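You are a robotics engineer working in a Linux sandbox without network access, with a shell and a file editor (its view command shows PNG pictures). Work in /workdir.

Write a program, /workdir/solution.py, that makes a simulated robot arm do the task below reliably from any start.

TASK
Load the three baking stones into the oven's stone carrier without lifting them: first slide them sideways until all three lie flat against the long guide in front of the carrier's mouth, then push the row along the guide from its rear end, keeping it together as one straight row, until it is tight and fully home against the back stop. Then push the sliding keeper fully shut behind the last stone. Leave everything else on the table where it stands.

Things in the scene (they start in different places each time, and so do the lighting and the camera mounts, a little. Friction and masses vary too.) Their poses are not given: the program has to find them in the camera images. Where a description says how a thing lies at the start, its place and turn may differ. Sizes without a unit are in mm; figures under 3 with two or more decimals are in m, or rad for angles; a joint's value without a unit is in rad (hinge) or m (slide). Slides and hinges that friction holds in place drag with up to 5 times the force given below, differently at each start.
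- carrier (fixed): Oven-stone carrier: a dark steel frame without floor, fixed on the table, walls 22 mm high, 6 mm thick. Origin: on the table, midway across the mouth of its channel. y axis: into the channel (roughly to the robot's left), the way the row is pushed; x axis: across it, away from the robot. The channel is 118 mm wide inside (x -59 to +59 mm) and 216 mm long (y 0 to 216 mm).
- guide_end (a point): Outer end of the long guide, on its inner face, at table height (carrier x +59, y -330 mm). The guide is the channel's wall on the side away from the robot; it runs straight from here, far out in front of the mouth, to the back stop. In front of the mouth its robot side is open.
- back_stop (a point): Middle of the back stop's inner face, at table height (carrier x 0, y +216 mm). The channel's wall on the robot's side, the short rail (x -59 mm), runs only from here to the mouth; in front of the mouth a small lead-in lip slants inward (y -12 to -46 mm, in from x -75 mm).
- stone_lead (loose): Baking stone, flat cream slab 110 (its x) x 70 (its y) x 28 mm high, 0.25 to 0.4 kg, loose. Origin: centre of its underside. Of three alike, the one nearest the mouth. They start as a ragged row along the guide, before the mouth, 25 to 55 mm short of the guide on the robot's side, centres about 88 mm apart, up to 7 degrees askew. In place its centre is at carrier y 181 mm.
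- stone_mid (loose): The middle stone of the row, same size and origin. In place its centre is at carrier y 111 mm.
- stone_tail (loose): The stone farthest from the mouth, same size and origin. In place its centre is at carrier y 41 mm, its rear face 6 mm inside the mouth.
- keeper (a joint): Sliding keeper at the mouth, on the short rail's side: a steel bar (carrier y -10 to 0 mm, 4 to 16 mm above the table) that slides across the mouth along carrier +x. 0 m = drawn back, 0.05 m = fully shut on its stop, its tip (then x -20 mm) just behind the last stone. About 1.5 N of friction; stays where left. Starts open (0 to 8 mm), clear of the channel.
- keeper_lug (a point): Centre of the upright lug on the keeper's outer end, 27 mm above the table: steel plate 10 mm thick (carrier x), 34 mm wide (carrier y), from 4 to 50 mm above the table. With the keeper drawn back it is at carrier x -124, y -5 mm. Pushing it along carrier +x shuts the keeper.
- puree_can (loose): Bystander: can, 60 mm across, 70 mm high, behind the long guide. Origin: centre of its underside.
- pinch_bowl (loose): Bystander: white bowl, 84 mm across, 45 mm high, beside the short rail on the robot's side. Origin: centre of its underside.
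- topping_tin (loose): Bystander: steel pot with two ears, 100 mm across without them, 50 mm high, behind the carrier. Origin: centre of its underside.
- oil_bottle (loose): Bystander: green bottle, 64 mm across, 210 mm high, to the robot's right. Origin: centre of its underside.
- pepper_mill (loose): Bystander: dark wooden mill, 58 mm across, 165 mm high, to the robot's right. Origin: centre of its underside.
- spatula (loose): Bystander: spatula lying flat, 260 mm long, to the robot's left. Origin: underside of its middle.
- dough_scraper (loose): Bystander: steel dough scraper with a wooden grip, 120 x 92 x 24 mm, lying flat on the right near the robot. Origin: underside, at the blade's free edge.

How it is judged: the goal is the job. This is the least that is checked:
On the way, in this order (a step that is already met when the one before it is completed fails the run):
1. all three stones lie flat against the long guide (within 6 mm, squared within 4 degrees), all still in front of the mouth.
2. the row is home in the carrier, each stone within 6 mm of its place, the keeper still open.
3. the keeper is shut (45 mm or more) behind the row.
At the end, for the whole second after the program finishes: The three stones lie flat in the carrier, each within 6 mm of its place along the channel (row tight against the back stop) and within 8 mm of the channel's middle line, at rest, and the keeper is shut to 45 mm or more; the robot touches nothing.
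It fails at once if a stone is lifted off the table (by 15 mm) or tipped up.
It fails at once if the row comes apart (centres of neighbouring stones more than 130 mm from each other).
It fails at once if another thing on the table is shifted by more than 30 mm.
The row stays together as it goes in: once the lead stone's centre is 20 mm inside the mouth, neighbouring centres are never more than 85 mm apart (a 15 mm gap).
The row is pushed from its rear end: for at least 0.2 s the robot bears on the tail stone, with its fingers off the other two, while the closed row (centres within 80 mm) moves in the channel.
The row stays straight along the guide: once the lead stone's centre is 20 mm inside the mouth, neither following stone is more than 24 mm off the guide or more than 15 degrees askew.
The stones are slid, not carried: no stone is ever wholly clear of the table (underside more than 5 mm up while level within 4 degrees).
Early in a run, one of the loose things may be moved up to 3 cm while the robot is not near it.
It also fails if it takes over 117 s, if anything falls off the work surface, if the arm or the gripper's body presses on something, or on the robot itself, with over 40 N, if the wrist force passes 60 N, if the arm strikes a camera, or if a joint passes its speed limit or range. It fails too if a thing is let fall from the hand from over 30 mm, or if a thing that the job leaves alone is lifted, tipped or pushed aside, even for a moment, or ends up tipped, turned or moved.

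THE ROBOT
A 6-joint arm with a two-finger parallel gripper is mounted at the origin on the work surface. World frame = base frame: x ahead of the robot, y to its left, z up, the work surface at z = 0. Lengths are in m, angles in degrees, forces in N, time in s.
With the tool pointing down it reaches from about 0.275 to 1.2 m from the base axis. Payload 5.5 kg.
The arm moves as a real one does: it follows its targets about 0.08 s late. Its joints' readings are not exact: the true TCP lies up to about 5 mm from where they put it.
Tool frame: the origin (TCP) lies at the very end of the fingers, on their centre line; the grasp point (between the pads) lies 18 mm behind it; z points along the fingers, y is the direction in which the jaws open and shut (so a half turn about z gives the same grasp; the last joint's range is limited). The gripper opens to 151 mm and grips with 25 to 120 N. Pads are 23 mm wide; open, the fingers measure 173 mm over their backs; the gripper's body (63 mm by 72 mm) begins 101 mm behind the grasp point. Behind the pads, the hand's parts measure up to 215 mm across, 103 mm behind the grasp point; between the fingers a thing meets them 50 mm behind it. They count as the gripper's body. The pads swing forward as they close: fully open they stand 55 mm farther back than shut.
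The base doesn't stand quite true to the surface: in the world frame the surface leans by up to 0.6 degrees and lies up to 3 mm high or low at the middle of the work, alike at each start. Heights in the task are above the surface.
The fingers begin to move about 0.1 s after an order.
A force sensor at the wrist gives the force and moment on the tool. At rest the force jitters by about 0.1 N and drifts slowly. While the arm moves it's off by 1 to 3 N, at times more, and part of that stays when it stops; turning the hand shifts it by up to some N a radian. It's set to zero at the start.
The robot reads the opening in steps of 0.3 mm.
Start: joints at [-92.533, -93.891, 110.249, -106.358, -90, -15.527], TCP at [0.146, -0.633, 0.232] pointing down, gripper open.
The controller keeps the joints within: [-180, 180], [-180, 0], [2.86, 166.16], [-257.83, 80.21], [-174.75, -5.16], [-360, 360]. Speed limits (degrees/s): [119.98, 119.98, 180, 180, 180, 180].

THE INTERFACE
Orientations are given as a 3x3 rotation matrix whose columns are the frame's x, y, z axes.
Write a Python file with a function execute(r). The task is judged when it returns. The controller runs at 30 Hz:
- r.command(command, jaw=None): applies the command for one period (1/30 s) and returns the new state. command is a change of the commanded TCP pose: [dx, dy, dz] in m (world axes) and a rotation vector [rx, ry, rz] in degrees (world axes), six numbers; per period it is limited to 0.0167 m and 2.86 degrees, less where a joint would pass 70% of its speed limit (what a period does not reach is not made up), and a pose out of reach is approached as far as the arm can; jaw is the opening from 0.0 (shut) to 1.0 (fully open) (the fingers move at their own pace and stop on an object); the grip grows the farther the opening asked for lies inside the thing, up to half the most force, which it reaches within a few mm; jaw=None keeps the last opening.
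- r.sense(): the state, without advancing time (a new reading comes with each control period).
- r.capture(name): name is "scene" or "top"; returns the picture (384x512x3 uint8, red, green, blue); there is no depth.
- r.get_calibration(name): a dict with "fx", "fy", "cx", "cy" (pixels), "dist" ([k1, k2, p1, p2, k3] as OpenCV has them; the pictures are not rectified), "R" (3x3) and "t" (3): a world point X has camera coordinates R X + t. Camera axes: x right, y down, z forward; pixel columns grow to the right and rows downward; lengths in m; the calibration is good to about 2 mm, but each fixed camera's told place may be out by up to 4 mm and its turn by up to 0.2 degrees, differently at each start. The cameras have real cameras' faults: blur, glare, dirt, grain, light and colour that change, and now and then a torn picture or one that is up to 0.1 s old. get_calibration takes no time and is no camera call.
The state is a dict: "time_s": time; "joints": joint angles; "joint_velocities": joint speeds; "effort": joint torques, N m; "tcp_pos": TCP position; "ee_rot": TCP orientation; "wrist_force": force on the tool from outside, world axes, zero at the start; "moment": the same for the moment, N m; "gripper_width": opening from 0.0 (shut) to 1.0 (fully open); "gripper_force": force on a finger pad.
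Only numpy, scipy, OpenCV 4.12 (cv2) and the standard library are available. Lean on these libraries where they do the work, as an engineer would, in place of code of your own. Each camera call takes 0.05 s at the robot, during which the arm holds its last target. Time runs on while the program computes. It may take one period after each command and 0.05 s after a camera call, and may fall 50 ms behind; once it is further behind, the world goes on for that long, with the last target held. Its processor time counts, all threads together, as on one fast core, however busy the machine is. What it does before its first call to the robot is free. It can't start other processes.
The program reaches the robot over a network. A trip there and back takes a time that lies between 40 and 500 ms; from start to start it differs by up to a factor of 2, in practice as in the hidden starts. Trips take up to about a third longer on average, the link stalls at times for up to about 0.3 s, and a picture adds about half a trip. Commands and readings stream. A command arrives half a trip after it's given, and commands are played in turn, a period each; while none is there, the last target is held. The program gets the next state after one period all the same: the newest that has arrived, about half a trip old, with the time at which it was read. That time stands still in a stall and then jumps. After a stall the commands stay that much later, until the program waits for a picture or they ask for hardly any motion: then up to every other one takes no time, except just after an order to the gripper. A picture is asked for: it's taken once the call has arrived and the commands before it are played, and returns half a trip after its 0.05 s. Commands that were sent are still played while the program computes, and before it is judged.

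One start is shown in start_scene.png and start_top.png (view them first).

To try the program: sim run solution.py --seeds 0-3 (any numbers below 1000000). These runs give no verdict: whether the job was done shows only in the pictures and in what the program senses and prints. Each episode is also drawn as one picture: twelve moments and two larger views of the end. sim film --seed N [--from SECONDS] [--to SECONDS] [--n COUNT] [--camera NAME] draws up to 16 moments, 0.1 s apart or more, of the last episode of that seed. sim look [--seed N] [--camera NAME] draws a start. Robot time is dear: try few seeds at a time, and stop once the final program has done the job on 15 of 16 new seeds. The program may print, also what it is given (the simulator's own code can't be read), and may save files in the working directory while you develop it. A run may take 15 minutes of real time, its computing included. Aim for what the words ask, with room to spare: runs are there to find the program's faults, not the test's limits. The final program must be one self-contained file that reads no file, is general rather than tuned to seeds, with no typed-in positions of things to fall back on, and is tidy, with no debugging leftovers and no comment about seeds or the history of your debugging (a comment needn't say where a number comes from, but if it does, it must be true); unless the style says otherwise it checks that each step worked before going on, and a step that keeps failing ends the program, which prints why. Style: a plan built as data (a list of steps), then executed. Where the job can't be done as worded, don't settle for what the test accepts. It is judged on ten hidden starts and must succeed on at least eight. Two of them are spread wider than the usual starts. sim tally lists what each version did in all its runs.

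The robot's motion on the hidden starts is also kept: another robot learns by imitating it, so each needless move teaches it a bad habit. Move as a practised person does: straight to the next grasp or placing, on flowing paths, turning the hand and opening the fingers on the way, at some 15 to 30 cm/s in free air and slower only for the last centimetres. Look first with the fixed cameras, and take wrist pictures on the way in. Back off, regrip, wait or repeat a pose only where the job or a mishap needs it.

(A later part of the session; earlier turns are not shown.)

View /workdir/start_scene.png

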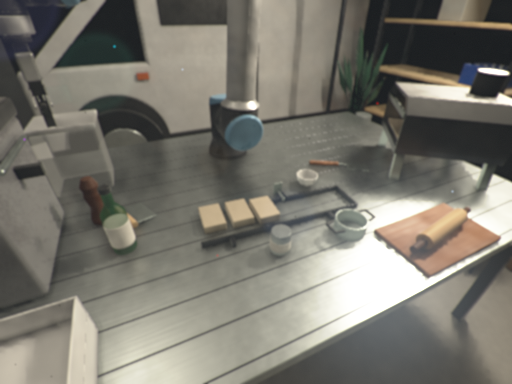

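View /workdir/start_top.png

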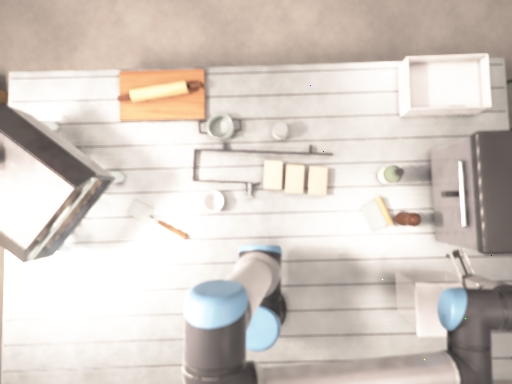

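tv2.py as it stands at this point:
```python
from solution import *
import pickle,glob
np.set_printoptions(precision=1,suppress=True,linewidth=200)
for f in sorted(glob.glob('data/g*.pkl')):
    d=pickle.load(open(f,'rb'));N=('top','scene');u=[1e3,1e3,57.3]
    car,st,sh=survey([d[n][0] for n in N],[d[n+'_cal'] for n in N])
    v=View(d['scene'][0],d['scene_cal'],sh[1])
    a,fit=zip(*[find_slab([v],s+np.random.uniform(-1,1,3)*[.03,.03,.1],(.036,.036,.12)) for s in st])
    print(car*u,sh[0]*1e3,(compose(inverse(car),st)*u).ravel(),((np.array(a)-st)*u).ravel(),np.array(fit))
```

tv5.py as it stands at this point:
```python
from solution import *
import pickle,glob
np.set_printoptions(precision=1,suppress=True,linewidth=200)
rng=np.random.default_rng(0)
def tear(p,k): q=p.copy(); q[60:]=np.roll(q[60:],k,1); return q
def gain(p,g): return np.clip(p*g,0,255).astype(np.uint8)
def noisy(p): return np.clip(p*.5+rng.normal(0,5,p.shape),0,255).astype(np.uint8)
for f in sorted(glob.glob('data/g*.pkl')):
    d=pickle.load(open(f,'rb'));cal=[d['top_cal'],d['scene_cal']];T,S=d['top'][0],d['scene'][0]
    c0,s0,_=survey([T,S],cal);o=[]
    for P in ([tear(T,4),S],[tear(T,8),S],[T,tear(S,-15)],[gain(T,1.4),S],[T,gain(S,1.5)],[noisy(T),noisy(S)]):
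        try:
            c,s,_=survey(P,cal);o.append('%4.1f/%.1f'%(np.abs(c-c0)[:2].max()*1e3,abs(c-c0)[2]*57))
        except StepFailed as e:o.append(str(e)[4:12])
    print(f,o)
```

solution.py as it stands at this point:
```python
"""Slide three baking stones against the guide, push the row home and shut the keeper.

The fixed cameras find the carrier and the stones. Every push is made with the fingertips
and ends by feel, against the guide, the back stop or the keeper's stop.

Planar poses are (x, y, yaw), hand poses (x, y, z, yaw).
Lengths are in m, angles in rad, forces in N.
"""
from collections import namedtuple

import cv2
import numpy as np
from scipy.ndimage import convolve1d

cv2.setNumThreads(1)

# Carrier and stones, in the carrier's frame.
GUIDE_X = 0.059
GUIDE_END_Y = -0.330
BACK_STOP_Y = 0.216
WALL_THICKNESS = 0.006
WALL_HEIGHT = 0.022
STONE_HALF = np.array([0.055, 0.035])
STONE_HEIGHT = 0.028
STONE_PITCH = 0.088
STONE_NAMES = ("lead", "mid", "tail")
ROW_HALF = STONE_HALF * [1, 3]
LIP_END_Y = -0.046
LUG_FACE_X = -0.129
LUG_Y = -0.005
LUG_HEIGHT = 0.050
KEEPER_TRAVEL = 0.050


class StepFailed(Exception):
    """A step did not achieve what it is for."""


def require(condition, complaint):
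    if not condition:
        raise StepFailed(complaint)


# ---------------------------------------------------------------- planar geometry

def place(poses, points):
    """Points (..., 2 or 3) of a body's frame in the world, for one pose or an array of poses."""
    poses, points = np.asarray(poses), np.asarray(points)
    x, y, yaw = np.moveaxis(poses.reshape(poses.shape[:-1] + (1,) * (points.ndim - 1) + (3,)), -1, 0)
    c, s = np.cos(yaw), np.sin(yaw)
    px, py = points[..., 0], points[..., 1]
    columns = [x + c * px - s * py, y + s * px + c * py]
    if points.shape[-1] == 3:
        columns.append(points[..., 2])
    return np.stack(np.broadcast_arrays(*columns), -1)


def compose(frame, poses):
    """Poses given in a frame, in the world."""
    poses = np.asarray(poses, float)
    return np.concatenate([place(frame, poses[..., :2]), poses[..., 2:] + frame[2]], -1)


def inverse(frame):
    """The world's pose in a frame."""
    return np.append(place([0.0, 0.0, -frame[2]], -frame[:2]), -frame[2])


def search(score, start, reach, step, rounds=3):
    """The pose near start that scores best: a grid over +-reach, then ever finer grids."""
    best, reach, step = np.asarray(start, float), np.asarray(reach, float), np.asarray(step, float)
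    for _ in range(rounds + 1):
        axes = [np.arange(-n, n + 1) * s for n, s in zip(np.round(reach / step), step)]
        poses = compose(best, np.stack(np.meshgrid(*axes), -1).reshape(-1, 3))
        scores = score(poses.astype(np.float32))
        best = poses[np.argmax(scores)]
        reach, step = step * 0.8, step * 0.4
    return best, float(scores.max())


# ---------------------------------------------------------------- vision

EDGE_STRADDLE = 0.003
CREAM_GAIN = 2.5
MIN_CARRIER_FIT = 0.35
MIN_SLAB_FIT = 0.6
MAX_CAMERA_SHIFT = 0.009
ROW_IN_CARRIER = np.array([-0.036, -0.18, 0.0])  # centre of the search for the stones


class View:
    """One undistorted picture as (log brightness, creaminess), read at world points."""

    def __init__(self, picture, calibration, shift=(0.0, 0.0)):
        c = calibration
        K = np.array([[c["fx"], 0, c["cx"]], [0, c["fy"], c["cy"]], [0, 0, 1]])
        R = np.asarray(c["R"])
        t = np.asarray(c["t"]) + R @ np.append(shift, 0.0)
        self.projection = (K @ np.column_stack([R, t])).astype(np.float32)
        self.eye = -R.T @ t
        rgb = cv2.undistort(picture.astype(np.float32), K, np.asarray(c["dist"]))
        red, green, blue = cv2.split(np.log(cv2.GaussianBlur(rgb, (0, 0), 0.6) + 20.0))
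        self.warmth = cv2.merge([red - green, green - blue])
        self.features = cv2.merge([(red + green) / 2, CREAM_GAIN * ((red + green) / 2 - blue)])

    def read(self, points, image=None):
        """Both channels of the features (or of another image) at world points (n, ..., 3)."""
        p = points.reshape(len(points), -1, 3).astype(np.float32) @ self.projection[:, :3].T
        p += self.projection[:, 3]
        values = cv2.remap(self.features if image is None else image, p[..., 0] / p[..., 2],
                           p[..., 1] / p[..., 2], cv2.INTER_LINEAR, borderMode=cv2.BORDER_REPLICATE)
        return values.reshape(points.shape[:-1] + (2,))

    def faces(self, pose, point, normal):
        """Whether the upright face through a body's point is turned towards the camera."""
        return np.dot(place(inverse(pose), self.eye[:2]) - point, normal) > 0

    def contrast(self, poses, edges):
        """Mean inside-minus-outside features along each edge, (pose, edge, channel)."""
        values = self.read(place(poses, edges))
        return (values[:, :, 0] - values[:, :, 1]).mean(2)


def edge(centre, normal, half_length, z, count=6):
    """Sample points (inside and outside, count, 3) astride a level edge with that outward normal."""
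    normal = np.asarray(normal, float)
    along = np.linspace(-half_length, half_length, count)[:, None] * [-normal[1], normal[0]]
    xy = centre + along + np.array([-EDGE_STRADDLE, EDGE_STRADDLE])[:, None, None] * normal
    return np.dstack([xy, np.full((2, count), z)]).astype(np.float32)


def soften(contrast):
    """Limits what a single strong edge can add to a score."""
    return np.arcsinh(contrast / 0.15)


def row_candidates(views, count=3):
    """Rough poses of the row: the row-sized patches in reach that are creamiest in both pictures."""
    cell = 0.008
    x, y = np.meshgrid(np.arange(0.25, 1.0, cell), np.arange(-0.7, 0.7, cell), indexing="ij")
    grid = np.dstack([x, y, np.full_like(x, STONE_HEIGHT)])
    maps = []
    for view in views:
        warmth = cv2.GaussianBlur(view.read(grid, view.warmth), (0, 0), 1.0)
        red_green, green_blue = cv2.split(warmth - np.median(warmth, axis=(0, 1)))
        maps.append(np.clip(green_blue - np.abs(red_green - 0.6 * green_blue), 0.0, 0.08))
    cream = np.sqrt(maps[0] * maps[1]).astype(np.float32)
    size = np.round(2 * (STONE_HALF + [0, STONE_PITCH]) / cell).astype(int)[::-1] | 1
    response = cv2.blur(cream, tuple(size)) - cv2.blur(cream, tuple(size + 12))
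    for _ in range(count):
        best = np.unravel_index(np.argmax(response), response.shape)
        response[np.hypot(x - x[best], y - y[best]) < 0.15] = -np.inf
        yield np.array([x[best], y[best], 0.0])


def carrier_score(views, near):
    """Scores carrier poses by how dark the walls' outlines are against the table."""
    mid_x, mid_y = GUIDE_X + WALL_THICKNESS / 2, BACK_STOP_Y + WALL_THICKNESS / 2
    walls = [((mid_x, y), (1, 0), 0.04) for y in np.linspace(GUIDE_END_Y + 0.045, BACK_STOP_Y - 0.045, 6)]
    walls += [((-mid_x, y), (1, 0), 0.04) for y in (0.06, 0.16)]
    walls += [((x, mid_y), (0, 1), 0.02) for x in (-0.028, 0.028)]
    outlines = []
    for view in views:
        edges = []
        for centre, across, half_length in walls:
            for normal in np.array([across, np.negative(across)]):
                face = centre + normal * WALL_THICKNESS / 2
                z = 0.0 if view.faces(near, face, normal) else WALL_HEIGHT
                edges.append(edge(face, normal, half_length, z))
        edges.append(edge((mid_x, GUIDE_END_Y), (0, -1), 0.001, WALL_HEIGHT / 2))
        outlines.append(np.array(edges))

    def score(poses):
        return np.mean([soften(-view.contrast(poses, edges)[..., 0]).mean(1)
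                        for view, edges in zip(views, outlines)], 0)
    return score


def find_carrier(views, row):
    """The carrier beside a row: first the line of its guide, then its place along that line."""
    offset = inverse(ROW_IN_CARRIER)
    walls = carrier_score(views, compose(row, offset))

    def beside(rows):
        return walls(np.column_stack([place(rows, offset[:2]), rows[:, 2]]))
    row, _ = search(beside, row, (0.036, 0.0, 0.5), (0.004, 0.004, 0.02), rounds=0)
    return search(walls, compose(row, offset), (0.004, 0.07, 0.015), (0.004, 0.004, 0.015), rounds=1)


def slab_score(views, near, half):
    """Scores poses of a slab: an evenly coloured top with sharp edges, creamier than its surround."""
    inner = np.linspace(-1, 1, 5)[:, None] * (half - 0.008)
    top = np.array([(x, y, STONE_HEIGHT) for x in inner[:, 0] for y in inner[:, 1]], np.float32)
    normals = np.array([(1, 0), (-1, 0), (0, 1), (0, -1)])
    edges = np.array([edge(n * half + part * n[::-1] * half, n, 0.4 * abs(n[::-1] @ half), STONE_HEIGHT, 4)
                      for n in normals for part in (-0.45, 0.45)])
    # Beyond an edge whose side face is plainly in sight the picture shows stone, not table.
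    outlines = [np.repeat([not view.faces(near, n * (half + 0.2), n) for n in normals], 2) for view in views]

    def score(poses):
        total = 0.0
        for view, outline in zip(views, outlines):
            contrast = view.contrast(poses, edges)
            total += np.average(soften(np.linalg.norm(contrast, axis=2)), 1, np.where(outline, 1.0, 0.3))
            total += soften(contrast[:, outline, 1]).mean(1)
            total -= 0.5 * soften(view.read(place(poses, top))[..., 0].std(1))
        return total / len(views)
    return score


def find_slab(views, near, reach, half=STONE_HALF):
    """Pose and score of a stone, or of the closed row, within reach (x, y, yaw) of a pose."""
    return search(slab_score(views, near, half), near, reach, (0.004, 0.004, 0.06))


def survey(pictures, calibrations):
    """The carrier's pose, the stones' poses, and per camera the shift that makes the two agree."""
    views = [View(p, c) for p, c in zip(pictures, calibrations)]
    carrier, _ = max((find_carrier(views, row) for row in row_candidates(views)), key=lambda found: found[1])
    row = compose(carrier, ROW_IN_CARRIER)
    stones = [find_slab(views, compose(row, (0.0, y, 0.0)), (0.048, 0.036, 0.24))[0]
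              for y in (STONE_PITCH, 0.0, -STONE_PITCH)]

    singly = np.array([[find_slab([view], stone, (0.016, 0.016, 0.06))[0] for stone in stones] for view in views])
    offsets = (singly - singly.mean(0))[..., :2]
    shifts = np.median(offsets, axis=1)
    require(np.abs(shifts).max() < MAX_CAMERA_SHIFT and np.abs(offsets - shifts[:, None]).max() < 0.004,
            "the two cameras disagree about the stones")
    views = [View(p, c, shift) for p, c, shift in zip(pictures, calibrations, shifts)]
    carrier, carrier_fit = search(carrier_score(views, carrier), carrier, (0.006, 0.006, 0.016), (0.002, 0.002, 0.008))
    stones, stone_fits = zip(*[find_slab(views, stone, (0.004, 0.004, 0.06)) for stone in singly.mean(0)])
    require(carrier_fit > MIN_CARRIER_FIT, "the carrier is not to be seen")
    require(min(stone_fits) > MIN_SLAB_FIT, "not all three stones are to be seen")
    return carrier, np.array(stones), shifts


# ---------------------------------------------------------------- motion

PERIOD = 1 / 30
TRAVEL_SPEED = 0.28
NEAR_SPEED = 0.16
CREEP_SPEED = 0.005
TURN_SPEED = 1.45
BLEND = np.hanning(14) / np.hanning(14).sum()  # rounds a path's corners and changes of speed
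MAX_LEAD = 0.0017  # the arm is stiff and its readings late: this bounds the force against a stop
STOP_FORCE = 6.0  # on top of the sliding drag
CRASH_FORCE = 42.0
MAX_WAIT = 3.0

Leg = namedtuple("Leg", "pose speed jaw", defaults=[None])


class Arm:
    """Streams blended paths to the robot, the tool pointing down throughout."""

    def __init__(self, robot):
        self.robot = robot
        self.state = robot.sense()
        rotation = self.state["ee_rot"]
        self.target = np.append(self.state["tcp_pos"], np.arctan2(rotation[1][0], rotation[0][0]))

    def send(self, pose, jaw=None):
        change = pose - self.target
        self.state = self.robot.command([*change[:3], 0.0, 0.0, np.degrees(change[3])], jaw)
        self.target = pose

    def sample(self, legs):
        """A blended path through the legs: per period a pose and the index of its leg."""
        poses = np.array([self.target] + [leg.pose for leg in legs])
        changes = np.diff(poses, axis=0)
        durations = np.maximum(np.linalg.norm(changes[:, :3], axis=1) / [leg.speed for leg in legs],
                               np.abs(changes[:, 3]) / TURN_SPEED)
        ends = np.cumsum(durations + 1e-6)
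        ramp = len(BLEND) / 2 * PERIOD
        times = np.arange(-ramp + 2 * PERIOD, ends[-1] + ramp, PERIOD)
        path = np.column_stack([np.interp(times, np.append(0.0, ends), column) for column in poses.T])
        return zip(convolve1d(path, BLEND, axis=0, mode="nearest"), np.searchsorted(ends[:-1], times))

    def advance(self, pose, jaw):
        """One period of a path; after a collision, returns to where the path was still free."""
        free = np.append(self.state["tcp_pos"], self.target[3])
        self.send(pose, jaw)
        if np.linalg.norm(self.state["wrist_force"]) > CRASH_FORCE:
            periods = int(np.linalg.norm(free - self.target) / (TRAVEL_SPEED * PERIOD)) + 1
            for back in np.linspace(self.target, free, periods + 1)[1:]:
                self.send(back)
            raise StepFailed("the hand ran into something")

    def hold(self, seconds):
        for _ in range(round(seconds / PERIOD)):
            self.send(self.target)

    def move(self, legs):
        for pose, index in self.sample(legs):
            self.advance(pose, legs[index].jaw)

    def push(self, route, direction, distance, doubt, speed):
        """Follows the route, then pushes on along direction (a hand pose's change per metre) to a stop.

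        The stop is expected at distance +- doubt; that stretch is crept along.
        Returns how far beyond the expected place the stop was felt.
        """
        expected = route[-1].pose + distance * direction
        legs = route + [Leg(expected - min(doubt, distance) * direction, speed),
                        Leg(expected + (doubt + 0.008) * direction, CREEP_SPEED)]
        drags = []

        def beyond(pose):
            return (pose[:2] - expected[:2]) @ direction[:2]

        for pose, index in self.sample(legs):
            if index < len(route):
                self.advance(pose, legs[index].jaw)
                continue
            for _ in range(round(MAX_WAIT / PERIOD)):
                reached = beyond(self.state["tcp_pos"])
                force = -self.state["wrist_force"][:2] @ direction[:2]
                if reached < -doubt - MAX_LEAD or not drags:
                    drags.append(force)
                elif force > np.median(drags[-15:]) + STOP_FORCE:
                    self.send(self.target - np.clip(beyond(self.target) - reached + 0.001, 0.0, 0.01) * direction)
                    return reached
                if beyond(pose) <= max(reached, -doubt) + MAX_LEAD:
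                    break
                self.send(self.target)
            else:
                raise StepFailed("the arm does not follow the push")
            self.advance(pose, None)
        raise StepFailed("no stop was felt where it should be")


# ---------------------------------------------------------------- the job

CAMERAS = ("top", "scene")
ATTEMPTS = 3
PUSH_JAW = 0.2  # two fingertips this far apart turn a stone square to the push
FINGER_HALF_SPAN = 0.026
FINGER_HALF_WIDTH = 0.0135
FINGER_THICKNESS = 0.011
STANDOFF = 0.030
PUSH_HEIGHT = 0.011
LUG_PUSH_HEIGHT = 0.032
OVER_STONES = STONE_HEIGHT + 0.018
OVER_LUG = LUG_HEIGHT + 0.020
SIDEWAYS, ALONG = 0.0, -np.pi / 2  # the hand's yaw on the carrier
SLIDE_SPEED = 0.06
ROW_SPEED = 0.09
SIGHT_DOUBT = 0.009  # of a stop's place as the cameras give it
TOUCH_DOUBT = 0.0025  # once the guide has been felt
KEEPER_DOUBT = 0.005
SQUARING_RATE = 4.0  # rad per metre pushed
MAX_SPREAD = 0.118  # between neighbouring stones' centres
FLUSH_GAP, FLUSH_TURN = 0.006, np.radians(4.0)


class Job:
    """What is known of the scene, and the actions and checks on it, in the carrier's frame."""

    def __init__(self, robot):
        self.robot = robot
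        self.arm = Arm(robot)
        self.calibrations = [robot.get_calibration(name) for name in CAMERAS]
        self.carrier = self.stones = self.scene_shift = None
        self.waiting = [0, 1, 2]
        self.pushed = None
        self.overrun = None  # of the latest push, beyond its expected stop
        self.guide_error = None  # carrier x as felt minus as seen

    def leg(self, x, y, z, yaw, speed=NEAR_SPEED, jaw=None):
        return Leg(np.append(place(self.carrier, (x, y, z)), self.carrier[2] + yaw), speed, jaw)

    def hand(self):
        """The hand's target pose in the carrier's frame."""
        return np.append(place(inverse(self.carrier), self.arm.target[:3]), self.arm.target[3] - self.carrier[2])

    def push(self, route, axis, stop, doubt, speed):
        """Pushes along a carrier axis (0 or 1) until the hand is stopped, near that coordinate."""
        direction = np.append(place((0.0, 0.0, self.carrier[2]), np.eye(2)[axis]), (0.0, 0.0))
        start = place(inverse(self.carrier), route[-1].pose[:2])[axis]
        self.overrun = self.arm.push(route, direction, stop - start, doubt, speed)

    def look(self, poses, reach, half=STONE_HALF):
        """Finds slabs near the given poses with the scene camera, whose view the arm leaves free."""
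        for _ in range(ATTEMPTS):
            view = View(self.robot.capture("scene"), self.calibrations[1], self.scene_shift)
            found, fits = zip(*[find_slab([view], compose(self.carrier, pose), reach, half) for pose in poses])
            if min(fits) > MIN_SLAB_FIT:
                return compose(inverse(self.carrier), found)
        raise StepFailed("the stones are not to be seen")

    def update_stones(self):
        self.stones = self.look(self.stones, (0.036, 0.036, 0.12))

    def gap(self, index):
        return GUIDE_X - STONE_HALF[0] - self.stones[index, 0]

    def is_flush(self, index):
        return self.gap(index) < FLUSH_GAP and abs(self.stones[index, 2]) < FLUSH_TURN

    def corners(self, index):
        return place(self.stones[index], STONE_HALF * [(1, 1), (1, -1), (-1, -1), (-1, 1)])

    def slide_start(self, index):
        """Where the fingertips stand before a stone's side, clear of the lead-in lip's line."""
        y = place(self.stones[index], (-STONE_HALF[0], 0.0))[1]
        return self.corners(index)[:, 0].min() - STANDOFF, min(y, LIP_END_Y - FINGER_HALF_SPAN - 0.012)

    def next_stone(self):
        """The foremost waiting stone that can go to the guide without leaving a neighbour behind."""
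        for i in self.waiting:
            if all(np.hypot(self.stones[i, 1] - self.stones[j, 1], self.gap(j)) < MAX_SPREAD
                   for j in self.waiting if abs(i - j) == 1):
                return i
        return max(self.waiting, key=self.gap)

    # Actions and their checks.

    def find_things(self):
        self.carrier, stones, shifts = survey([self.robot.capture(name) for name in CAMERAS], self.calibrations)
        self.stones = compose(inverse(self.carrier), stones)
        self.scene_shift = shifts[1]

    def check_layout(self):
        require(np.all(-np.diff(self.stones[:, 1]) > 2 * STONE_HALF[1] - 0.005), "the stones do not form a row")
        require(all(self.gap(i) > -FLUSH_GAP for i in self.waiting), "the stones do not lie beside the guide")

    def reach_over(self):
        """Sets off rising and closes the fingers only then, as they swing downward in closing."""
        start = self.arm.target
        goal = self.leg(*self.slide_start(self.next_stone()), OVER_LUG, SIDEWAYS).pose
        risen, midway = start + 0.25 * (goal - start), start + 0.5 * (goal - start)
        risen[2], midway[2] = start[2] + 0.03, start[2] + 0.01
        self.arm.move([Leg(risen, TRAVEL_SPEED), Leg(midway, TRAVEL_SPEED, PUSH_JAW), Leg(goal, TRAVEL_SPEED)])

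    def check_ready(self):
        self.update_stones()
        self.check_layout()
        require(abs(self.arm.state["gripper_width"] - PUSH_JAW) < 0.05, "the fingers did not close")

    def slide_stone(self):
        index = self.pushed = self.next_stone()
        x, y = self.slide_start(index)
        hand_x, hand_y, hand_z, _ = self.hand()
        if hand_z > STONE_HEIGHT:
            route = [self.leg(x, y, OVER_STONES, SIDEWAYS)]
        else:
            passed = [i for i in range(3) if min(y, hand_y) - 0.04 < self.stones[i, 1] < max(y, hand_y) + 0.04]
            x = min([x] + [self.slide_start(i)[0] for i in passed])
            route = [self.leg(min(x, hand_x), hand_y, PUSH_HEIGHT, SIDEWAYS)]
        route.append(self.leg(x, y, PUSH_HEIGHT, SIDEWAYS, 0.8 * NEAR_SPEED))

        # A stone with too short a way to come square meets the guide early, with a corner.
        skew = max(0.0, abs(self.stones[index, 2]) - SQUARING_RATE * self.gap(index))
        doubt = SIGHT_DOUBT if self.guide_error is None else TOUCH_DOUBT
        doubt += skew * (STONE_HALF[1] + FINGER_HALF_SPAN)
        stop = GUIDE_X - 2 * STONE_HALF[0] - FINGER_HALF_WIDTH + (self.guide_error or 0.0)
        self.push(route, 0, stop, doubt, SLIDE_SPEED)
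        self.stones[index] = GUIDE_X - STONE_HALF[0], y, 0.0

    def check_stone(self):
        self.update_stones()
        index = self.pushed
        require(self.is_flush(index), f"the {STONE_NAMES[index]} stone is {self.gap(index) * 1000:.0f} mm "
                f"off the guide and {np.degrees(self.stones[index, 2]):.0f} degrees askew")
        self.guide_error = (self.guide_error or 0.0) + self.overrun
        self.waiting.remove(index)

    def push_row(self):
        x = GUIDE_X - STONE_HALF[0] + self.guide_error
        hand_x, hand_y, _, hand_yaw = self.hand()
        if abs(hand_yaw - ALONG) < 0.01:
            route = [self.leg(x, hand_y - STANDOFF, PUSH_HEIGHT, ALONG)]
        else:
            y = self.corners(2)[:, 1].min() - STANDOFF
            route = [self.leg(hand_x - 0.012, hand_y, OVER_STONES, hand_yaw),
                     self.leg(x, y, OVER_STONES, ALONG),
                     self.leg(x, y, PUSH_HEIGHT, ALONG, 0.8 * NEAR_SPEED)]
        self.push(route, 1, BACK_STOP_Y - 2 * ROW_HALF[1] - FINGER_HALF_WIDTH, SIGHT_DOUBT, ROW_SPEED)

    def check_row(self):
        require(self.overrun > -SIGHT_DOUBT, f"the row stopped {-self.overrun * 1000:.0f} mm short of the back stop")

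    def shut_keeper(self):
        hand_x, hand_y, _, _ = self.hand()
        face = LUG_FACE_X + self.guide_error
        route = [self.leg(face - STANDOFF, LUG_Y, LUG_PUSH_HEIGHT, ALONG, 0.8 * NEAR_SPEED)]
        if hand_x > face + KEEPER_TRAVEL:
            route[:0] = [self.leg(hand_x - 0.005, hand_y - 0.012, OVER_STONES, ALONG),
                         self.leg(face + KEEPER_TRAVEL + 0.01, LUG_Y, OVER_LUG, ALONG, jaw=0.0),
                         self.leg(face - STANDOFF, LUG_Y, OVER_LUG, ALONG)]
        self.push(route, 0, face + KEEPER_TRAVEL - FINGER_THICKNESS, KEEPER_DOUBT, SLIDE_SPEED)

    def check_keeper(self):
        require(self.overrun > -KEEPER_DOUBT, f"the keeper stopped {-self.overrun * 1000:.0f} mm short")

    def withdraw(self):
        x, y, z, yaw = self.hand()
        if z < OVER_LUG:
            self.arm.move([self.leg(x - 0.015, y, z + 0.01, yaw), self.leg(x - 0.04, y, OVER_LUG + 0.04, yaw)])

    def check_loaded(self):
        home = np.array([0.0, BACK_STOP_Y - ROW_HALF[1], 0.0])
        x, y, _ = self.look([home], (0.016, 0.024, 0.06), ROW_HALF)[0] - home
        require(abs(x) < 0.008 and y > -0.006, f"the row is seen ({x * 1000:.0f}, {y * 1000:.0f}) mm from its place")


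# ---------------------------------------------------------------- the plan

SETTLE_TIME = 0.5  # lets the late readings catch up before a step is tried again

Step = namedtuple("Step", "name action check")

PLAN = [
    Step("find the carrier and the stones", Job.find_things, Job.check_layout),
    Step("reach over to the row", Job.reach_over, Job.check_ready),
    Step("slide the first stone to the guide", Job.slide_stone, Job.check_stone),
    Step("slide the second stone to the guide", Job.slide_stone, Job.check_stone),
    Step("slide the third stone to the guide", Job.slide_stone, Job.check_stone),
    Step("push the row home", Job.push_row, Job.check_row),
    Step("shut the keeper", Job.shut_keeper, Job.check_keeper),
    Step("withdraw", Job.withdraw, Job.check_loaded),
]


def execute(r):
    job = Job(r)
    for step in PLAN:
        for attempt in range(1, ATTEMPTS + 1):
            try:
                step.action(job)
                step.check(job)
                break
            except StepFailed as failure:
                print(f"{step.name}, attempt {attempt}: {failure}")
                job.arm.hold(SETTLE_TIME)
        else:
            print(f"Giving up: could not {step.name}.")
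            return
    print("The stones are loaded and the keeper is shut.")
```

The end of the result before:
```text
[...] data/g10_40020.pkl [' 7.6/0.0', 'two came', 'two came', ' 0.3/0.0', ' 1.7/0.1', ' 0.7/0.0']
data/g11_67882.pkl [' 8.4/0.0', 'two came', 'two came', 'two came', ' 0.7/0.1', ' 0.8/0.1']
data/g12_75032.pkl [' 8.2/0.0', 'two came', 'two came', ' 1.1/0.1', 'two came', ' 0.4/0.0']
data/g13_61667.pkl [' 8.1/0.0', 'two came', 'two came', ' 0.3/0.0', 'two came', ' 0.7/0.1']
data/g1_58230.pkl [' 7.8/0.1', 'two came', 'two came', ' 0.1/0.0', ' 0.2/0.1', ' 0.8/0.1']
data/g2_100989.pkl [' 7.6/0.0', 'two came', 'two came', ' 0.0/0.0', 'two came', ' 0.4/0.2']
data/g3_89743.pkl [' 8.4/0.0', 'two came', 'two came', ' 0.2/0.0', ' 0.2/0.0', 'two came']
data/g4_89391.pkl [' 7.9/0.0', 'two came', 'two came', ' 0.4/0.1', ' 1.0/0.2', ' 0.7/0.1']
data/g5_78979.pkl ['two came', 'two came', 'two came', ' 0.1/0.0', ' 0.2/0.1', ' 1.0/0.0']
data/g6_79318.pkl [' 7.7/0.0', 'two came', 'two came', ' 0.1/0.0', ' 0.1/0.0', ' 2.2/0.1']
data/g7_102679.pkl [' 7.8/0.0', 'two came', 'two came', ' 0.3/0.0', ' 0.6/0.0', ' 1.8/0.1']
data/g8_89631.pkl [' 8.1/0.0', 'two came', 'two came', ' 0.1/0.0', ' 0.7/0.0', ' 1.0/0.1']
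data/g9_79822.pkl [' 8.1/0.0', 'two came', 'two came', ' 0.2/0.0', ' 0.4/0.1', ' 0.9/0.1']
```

```bash
cd /workdir; python3 - <<'E'
s=open('solution.py').read()
a=s.index("def survey");b=s.index("# ---------------------------------------------------------------- motion")
s=s[:a]+'''def survey(pictures, calibrations):
    """Finds the carrier and the stones halfway between where the two cameras put them.

    Returns their poses, per camera the shift that brings it into line, and whether the cameras agreed.
    """
    views = [View(p, c) for p, c in zip(pictures, calibrations)]
    carrier, _ = max((find_carrier(views, row) for row in row_candidates(views)), key=lambda found: found[1])
    row = compose(carrier, ROW_IN_CARRIER)
    stones = [find_slab(views, compose(row, (0.0, y, 0.0)), (0.048, 0.036, 0.24))[0]
              for y in (STONE_PITCH, 0.0, -STONE_PITCH)]

    singly = np.array([[find_slab([view], stone, (0.016, 0.016, 0.06))[0] for stone in stones] for view in views])
    offsets = (singly - singly.mean(0))[..., :2]
    shifts = np.median(offsets, axis=1)
    agreed = np.abs(shifts).max() < MAX_CAMERA_SHIFT and np.abs(offsets - shifts[:, None]).max() < 0.004
    if not agreed:
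        # The dark walls still show in a picture in which the stones are washed out.
        singly = np.array([refine_carrier([view], carrier)[0] for view in views])
        shifts = (singly - singly.mean(0))[:, :2]

    views = [View(p, c, shift) for p, c, shift in zip(pictures, calibrations, shifts)]
    carrier, carrier_fit = refine_carrier(views, carrier)
    stones, stone_fits = zip(*[find_slab(views, stone, (0.012, 0.012, 0.06)) for stone in stones])
    require(carrier_fit > MIN_CARRIER_FIT, "the carrier is not to be seen")
    require(min(stone_fits) > MIN_SLAB_FIT, "not all three stones are to be seen")
    return carrier, np.array(stones), shifts, agreed


'''+s[b:]
def R(a,b):
    global s
    assert a in s,a
    s=s.replace(a,b)
R("def slab_score",'''def refine_carrier(views, near):
    return search(carrier_score(views, near), near, (0.012, 0.012, 0.016), (0.003, 0.003, 0.008))


def slab_score''')
R('''        self.carrier, stones, shifts = survey([self.robot.capture(name) for name in CAMERAS], self.calibrations)
''','''        for _ in range(2):
            pictures = [self.robot.capture(name) for name in CAMERAS]
            self.carrier, stones, shifts, agreed = survey(pictures, self.calibrations)
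            if agreed:
                break
        self.sight_doubt = SIGHT_DOUBT if agreed else 1.6 * SIGHT_DOUBT
''')
R("self.scene_shift = None","self.scene_shift = self.sight_doubt = None")
R("doubt = SIGHT_DOUBT if self.guide_error","doubt = self.sight_doubt if self.guide_error")
R("FINGER_HALF_WIDTH, SIGHT_DOUBT,","FINGER_HALF_WIDTH, self.sight_doubt,")
R('''self.overrun > -SIGHT_DOUBT, f"the row stopped {-self.overrun * 1000:.0f} mm short of the back stop"''','''self.overrun > -self.sight_doubt, f"the row stopped {-self.overrun * 1000:.0f} mm short"''')
open('solution.py','w').write(s)
s=open('tv5.py').read()
s=s.replace("c0,s0,_=","c0,s0,sh0,a0=").replace("c,s,_=survey(P,cal);o.append('%4.1f/%.1f'%(np.abs(c-c0)[:2].max()*1e3,abs(c-c0)[2]*57))","c,s,sh,a=survey(P,cal);o.append('%d %4.1f/%.1f s%4.1f'%(a,np.abs(c-c0)[:2].max()*1e3,abs(c-c0)[2]*57,np.abs(s-s0)[:,:2].max()*1e3))")
s=s.replace("[tear(T,4),S],[tear(T,8),S],[T,tear(S,-15)],","")
s=s.replace("    print(f,o)","""    for g in (1.25,1.5):
        v=View(gain(S,g),cal[1],sh0[1]);a,fit=zip(*[find_slab([v],q,(.036,.036,.12)) for q in s0]);o.append('look %4.1f fit %.1f'%(np.abs(a-s0)[:,:2].max()*1e3,min(fit)))
    o.append('empty %.1f'%find_slab([View(S,cal[1])],compose(c0,(0,.11,0)),(.036,.036,.12))[1])
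    print(f,a0,o)""")
open('tv5.py','w').write(s)
E
python3 tv5.py
```

```text
data/g0_93435.pkl True ['1  0.2/0.0 s 1.2', '1  0.5/0.1 s 1.5', '1  0.9/0.1 s 2.3', 'look  1.5 fit 2.1', 'look  2.7 fit 2.0', 'empty 0.4']
data/g10_40020.pkl True ['1  0.2/0.1 s 0.3', '1  1.6/0.1 s 3.2', '1  0.6/0.1 s 2.8', 'look  0.9 fit 2.3', 'look  5.1 fit 1.6', 'empty 0.6']
data/g11_67882.pkl True ['0  2.8/0.2 s 2.3', '1  0.7/0.2 s 2.4', '1  0.7/0.1 s 2.8', 'look  1.0 fit 2.1', 'look  3.5 fit 1.7', 'empty 0.7']
data/g12_75032.pkl True ['1  1.1/0.1 s 2.4', 'carrier ', '1  0.3/0.1 s 0.9', 'look  1.1 fit 1.6', 'look 20.3 fit 0.7', 'empty 0.3']
data/g13_61667.pkl True ['1  0.0/0.0 s 0.0', '0  1.0/0.0 s 4.7', '1  0.9/0.2 s 3.9', 'look  2.0 fit 1.7', 'look 21.9 fit 1.3', 'empty 0.6']
data/g1_58230.pkl True ['1  0.1/0.0 s 0.3', '1  0.2/0.0 s 0.3', '1  0.8/0.0 s 2.3', 'look  0.8 fit 2.3', 'look  0.8 fit 2.3', 'empty 0.6']
data/g2_100989.pkl True ['1  0.0/0.0 s 0.3', 'carrier ', '1  0.4/0.2 s 2.0', 'look  1.1 fit 2.2', 'look  4.0 fit 1.5', 'empty 0.5']
data/g3_89743.pkl True ['1  0.2/0.0 s 0.4', '1  0.2/0.0 s 0.4', '0  0.9/0.1 s 2.5', 'look  0.9 fit 1.9', 'look  0.9 fit 1.9', 'empty 0.5']
data/g4_89391.pkl True ['1  0.4/0.0 s 0.4', '1  1.0/0.2 s 3.2', '1  0.4/0.1 s 3.2', 'look  1.6 fit 1.9', 'look  5.9 fit 1.0', 'empty 0.9']
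data/g5_78979.pkl True ['1  0.2/0.0 s 0.3', '1  0.2/0.0 s 0.4', '1  0.9/0.0 s 2.1', 'look  0.9 fit 2.2', 'look  0.9 fit 2.2', 'empty 0.6']
data/g6_79318.pkl True ['1  0.4/0.0 s 0.3', '1  0.1/0.0 s 0.6', '1  2.2/0.1 s 2.5', 'look  1.1 fit 2.1', 'look  1.1 fit 2.0', 'empty 0.5']
data/g7_102679.pkl True ['1  0.4/0.0 s 0.3', '1  0.8/0.0 s 0.5', '1  1.8/0.2 s 1.8', 'look  1.7 fit 1.8', 'look  1.7 fit 1.8', 'empty 0.9']
data/g8_89631.pkl True ['1  0.0/0.0 s 0.5', '1  0.5/0.0 s 2.2', '1  1.3/0.0 s 4.0', 'look  0.6 fit 2.1', 'look  4.0 fit 1.7', 'empty 0.8']
data/g9_79822.pkl True ['1  0.3/0.0 s 0.3', '1  0.5/0.1 s 1.9', '1  1.0/0.2 s 1.6', 'look  1.8 fit 1.8', 'look  3.2 fit 1.5', 'empty 0.6']
```

```bash
cd /workdir; cp solution.py s_prev.py; python3 - <<'E'
s=open('solution.py').read()
def R(a,b):
    global s
    assert a in s,a
    s=s.replace(a,b)
R('''        red, green, blue = cv2.split(np.log(cv2.GaussianBlur(rgb, (0, 0), 0.6) + 20.0))
''','''        rgb = cv2.GaussianBlur(rgb, (0, 0), 0.6)
        red, green, blue = cv2.split(np.log(rgb + 20.0))
        # Overexposure bleaches cream to white, so what is clipped may well be stone.
        clipped = np.clip((rgb[..., 1] - 240.0) / 10.0, 0.0, 1.0)
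        blue = np.minimum(blue, blue + clipped * (green - CLIPPED_CREAM - blue))
''')
R("CREAM_GAIN = 2.5\n","CREAM_GAIN = 2.5\nCLIPPED_CREAM = 0.2\n")
R("count=3):","count=4):")
R("MIN_SLAB_FIT = 0.6","MIN_SLAB_FIT = 0.8")
open('solution.py','w').write(s)
E
python3 tv5.py; python3 tv2.py | cut -c1-110
```

```text
data/g0_93435.pkl True ['1  0.6/0.1 s 1.6', '1  0.4/0.0 s 1.3', '1  0.9/0.1 s 2.3', 'look  1.5 fit 2.1', 'look  2.2 fit 2.0', 'empty 0.4']
data/g10_40020.pkl True ['1  1.2/0.1 s 1.9', '1  1.2/0.0 s 1.1', '1  0.6/0.1 s 2.8', 'look  0.9 fit 2.3', 'look  1.4 fit 2.1', 'empty 0.6']
data/g11_67882.pkl True ['carrier ', '1  3.1/0.1 s 1.9', '1  1.5/0.1 s 2.8', 'look  1.8 fit 2.1', 'look  2.6 fit 1.8', 'empty 0.7']
data/g12_75032.pkl True ['carrier ', '0  0.8/0.1 s 5.5', '1  0.3/0.1 s 0.9', 'look  2.6 fit 1.9', 'look 33.4 fit 1.7', 'empty 0.3']
data/g13_61667.pkl True ['1  0.0/0.0 s 0.0', '1  0.2/0.1 s 2.3', '1  0.9/0.2 s 3.9', 'look  2.3 fit 1.7', 'look  2.9 fit 2.1', 'empty 0.6']
data/g1_58230.pkl True ['1  0.1/0.0 s 0.3', '1  0.2/0.0 s 0.3', '1  0.8/0.0 s 2.3', 'look  0.8 fit 2.3', 'look  0.8 fit 2.3', 'empty 0.6']
data/g2_100989.pkl True ['1  0.0/0.0 s 0.3', '1  0.4/0.0 s 0.7', '1  0.4/0.2 s 2.0', 'look  0.9 fit 2.1', 'look  1.6 fit 2.1', 'empty 0.5']
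data/g3_89743.pkl True ['1  0.2/0.0 s 0.4', '1  0.2/0.0 s 0.4', '0  0.9/0.1 s 2.5', 'look  0.9 fit 1.9', 'look  0.9 fit 1.9', 'empty 0.5']
data/g4_89391.pkl True ['1  1.3/0.0 s 2.0', '1  0.7/0.1 s 2.9', '1  0.4/0.1 s 3.2', 'look  1.6 fit 1.9', 'look  6.8 fit 1.7', 'empty 0.9']
data/g5_78979.pkl True ['1  0.2/0.0 s 0.3', '1  0.2/0.0 s 0.4', '1  0.9/0.0 s 2.1', 'look  0.9 fit 2.2', 'look  0.9 fit 2.2', 'empty 0.6']
data/g6_79318.pkl True ['1  0.5/0.1 s 0.4', '1  0.1/0.0 s 0.6', '1  2.2/0.1 s 2.5', 'look  1.1 fit 2.1', 'look  1.1 fit 2.0', 'empty 0.5']
data/g7_102679.pkl True ['1  0.4/0.1 s 0.4', '1  0.9/0.0 s 1.8', '1  1.6/0.1 s 1.8', 'look  2.0 fit 1.5', 'look  6.3 fit 1.0', 'empty 1.4']
data/g8_89631.pkl True ['1  0.0/0.0 s 0.5', '1  0.5/0.0 s 1.0', '1  1.3/0.0 s 4.0', 'look  0.6 fit 2.1', 'look  2.0 fit 2.0', 'empty 0.8']
data/g9_79822.pkl True ['1  0.1/0.0 s 1.5', '1  0.6/0.1 s 1.9', '1  1.0/0.2 s 1.6', 'look  1.8 fit 1.8', 'look  3.2 fit 1.5', 'empty 0.6']
Traceback (most recent call last):
  File "/workdir/tv2.py", line 6, in <module>
    car,st,sh=survey([d[n][0] for n in N],[d[n+'_cal'] for n in N])
    ^^^^^^^^^
ValueError: too many values to unpack (expected 3)
```

```bash
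cd /workdir; python3 - <<'E'
s=open('solution.py').read()
def R(a,b):
    global s
    assert a in s,a
    s=s.replace(a,b)
w="        self.warmth = cv2.merge([red - green, green - blue])\n"
R(w,"")
R("        # Overexposure",w+"        # Overexposure")
R("cream = np.sqrt(maps[0] * maps[1]).astype(np.float32)","cream = np.mean(maps, axis=0, dtype=np.float32)")
R("creamiest in both pictures","creamiest in the pictures")
open('solution.py','w').write(s)
E
sed -i 's/car,st,sh=/car,st,sh,_=/' tv2.py; python3 tv5.py; python3 tv2.py | cut -c1-110
```

```text
data/g0_93435.pkl True ['1  0.6/0.1 s 1.5', '1  0.4/0.0 s 1.3', '1  0.9/0.1 s 2.3', 'look  1.5 fit 2.1', 'look  2.2 fit 2.0', 'empty 0.4']
data/g10_40020.pkl True ['1  1.3/0.1 s 1.8', '1  1.2/0.0 s 1.1', '1  0.6/0.1 s 2.8', 'look  0.9 fit 2.3', 'look  1.4 fit 2.1', 'empty 0.6']
data/g11_67882.pkl True ['1  2.5/0.2 s 3.5', '1  0.5/0.1 s 2.0', '1  0.7/0.0 s 3.7', 'look  1.2 fit 2.1', 'look  1.6 fit 1.8', 'empty 0.7']
data/g12_75032.pkl True ['1  0.4/0.0 s 1.6', '0  0.8/0.1 s 5.1', '1  0.3/0.1 s 0.9', 'look  2.6 fit 1.9', 'look 33.4 fit 1.7', 'empty 0.3']
data/g13_61667.pkl True ['1  0.0/0.0 s 0.0', '1  0.2/0.1 s 2.3', '1  0.9/0.2 s 3.9', 'look  2.3 fit 1.7', 'look  2.9 fit 2.1', 'empty 0.6']
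data/g1_58230.pkl True ['1  0.1/0.0 s 0.3', '1  0.2/0.0 s 0.3', '1  0.8/0.0 s 2.3', 'look  0.8 fit 2.3', 'look  0.8 fit 2.3', 'empty 0.6']
data/g2_100989.pkl True ['1  0.0/0.0 s 0.3', '1  0.4/0.0 s 0.7', '1  0.4/0.2 s 2.0', 'look  0.9 fit 2.1', 'look  1.6 fit 2.1', 'empty 0.5']
data/g3_89743.pkl True ['1  0.2/0.0 s 0.4', '1  0.2/0.0 s 0.4', '0  1.2/0.0 s 2.6', 'look  0.9 fit 1.9', 'look  0.9 fit 1.9', 'empty 0.5']
data/g4_89391.pkl True ['1  1.5/0.1 s 1.5', '1  0.7/0.1 s 2.9', '1  0.4/0.1 s 3.2', 'look  1.6 fit 1.9', 'look  6.8 fit 1.7', 'empty 0.9']
data/g5_78979.pkl True ['1  0.2/0.0 s 0.3', '1  0.2/0.0 s 0.4', '1  0.9/0.0 s 2.1', 'look  0.9 fit 2.2', 'look  0.9 fit 2.2', 'empty 0.6']
data/g6_79318.pkl True ['1  0.4/0.0 s 0.3', '1  0.1/0.0 s 0.6', '1  2.4/0.1 s 2.7', 'look  1.1 fit 2.1', 'look  1.1 fit 2.0', 'empty 0.5']
data/g7_102679.pkl True ['1  0.4/0.1 s 0.4', '1  0.8/0.0 s 1.0', '1  1.6/0.1 s 1.8', 'look  2.0 fit 1.5', 'look  6.3 fit 1.0', 'empty 1.4']
data/g8_89631.pkl True ['1  0.0/0.0 s 0.5', '1  0.5/0.0 s 1.0', '1  1.3/0.0 s 4.0', 'look  0.6 fit 2.1', 'look  2.0 fit 2.0', 'empty 0.8']
data/g9_79822.pkl True ['1  0.1/0.0 s 1.5', '1  0.6/0.1 s 1.9', '1  1.0/0.2 s 1.6', 'look  1.8 fit 1.8', 'look  3.2 fit 1.5', 'empty 0.6']
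[560.   -1.8   1.8] [-1.8  0.2] [ -45.4  -92.1   -4.9  -31.  -181.5   -0.3  -38.  -267.5    5.7] [-0.8  1.5 -0
[626.8  42.9  -7.2] [-2.8  0.9] [ -36.5  -92.3    3.8  -38.8 -179.    -2.4  -35.7 -266.4    5.1] [-0.   0.6  0
[564.4  43.2  -7.4] [-0.9  0. ] [ -39.3  -87.3   -1.   -33.6 -179.2   -2.7  -29.5 -266.    -2.7] [ 1.3 -0.6  2
[565.   50.9   9.9] [-1.7  4. ] [ -42.6  -92.    -6.6  -23.5 -179.4   -0.3  -26.4 -266.4   -4.2] [ 0.2  0.8 -0
[597.2  70.5   5.5] [2.7 3. ] [ -36.9  -92.3   -2.1  -32.1 -178.1    0.3  -39.7 -266.2    2.3] [ 0.3  1.1 -0.2
[570.6  19.2  -8.3] [ 3.9 -0.2] [ -33.6  -91.3   -6.   -41.7 -179.2   -5.4  -37.4 -267.3    1.4] [ 0.2 -0.1 -0
[556.   62.4   5.3] [-3.1  3.5] [ -29.3  -92.7   -0.7  -28.7 -183.1   -6.   -43.5 -270.2   -0.6] [-0.9  0.6 -1
[559.7  46.7 -10.3] [1.7 0.1] [ -29.9  -90.6    3.2  -35.5 -180.3   -6.2  -27.4 -270.4   -3.9] [-0.   1.6 -1.1
[585.5  33.2  -2.3] [-0.2  2.3] [ -24.2  -90.5    0.6  -41.3 -178.     1.9  -36.  -267.2   -6.3] [-1.   1.3 -0
[597.9  23.6  -8.9] [ 3.  -1.8] [ -40.4  -92.5    3.6  -41.2 -179.1    0.9  -34.9 -267.3   -1.5] [-0.2  0.8 -0
[586.6  58.3  -8.7] [0.1 1.4] [ -33.3  -91.2   -4.5  -27.5 -179.1   -0.8  -38.5 -265.1   -1.7] [-0.1  0.9 -0.6
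[572.1  50.4  -2.7] [0.4 1.5] [ -25.7  -91.7   -3.9  -34.  -180.8    4.7  -49.5 -266.     3.2] [ 0.6  1.  -1.6
[595.   55.1   1.2] [-2.9  1. ] [ -30.8  -94.6   -7.3  -33.9 -182.3   -3.8  -46.3 -269.6   -0.5] [-0.3  0.7 -0
[564.8  35.7   0.8] [3.  2.2] [ -47.2  -89.4    1.3  -35.5 -178.8   -2.4  -36.5 -265.7    1.7] [-1.4  1.9 -0.7
```

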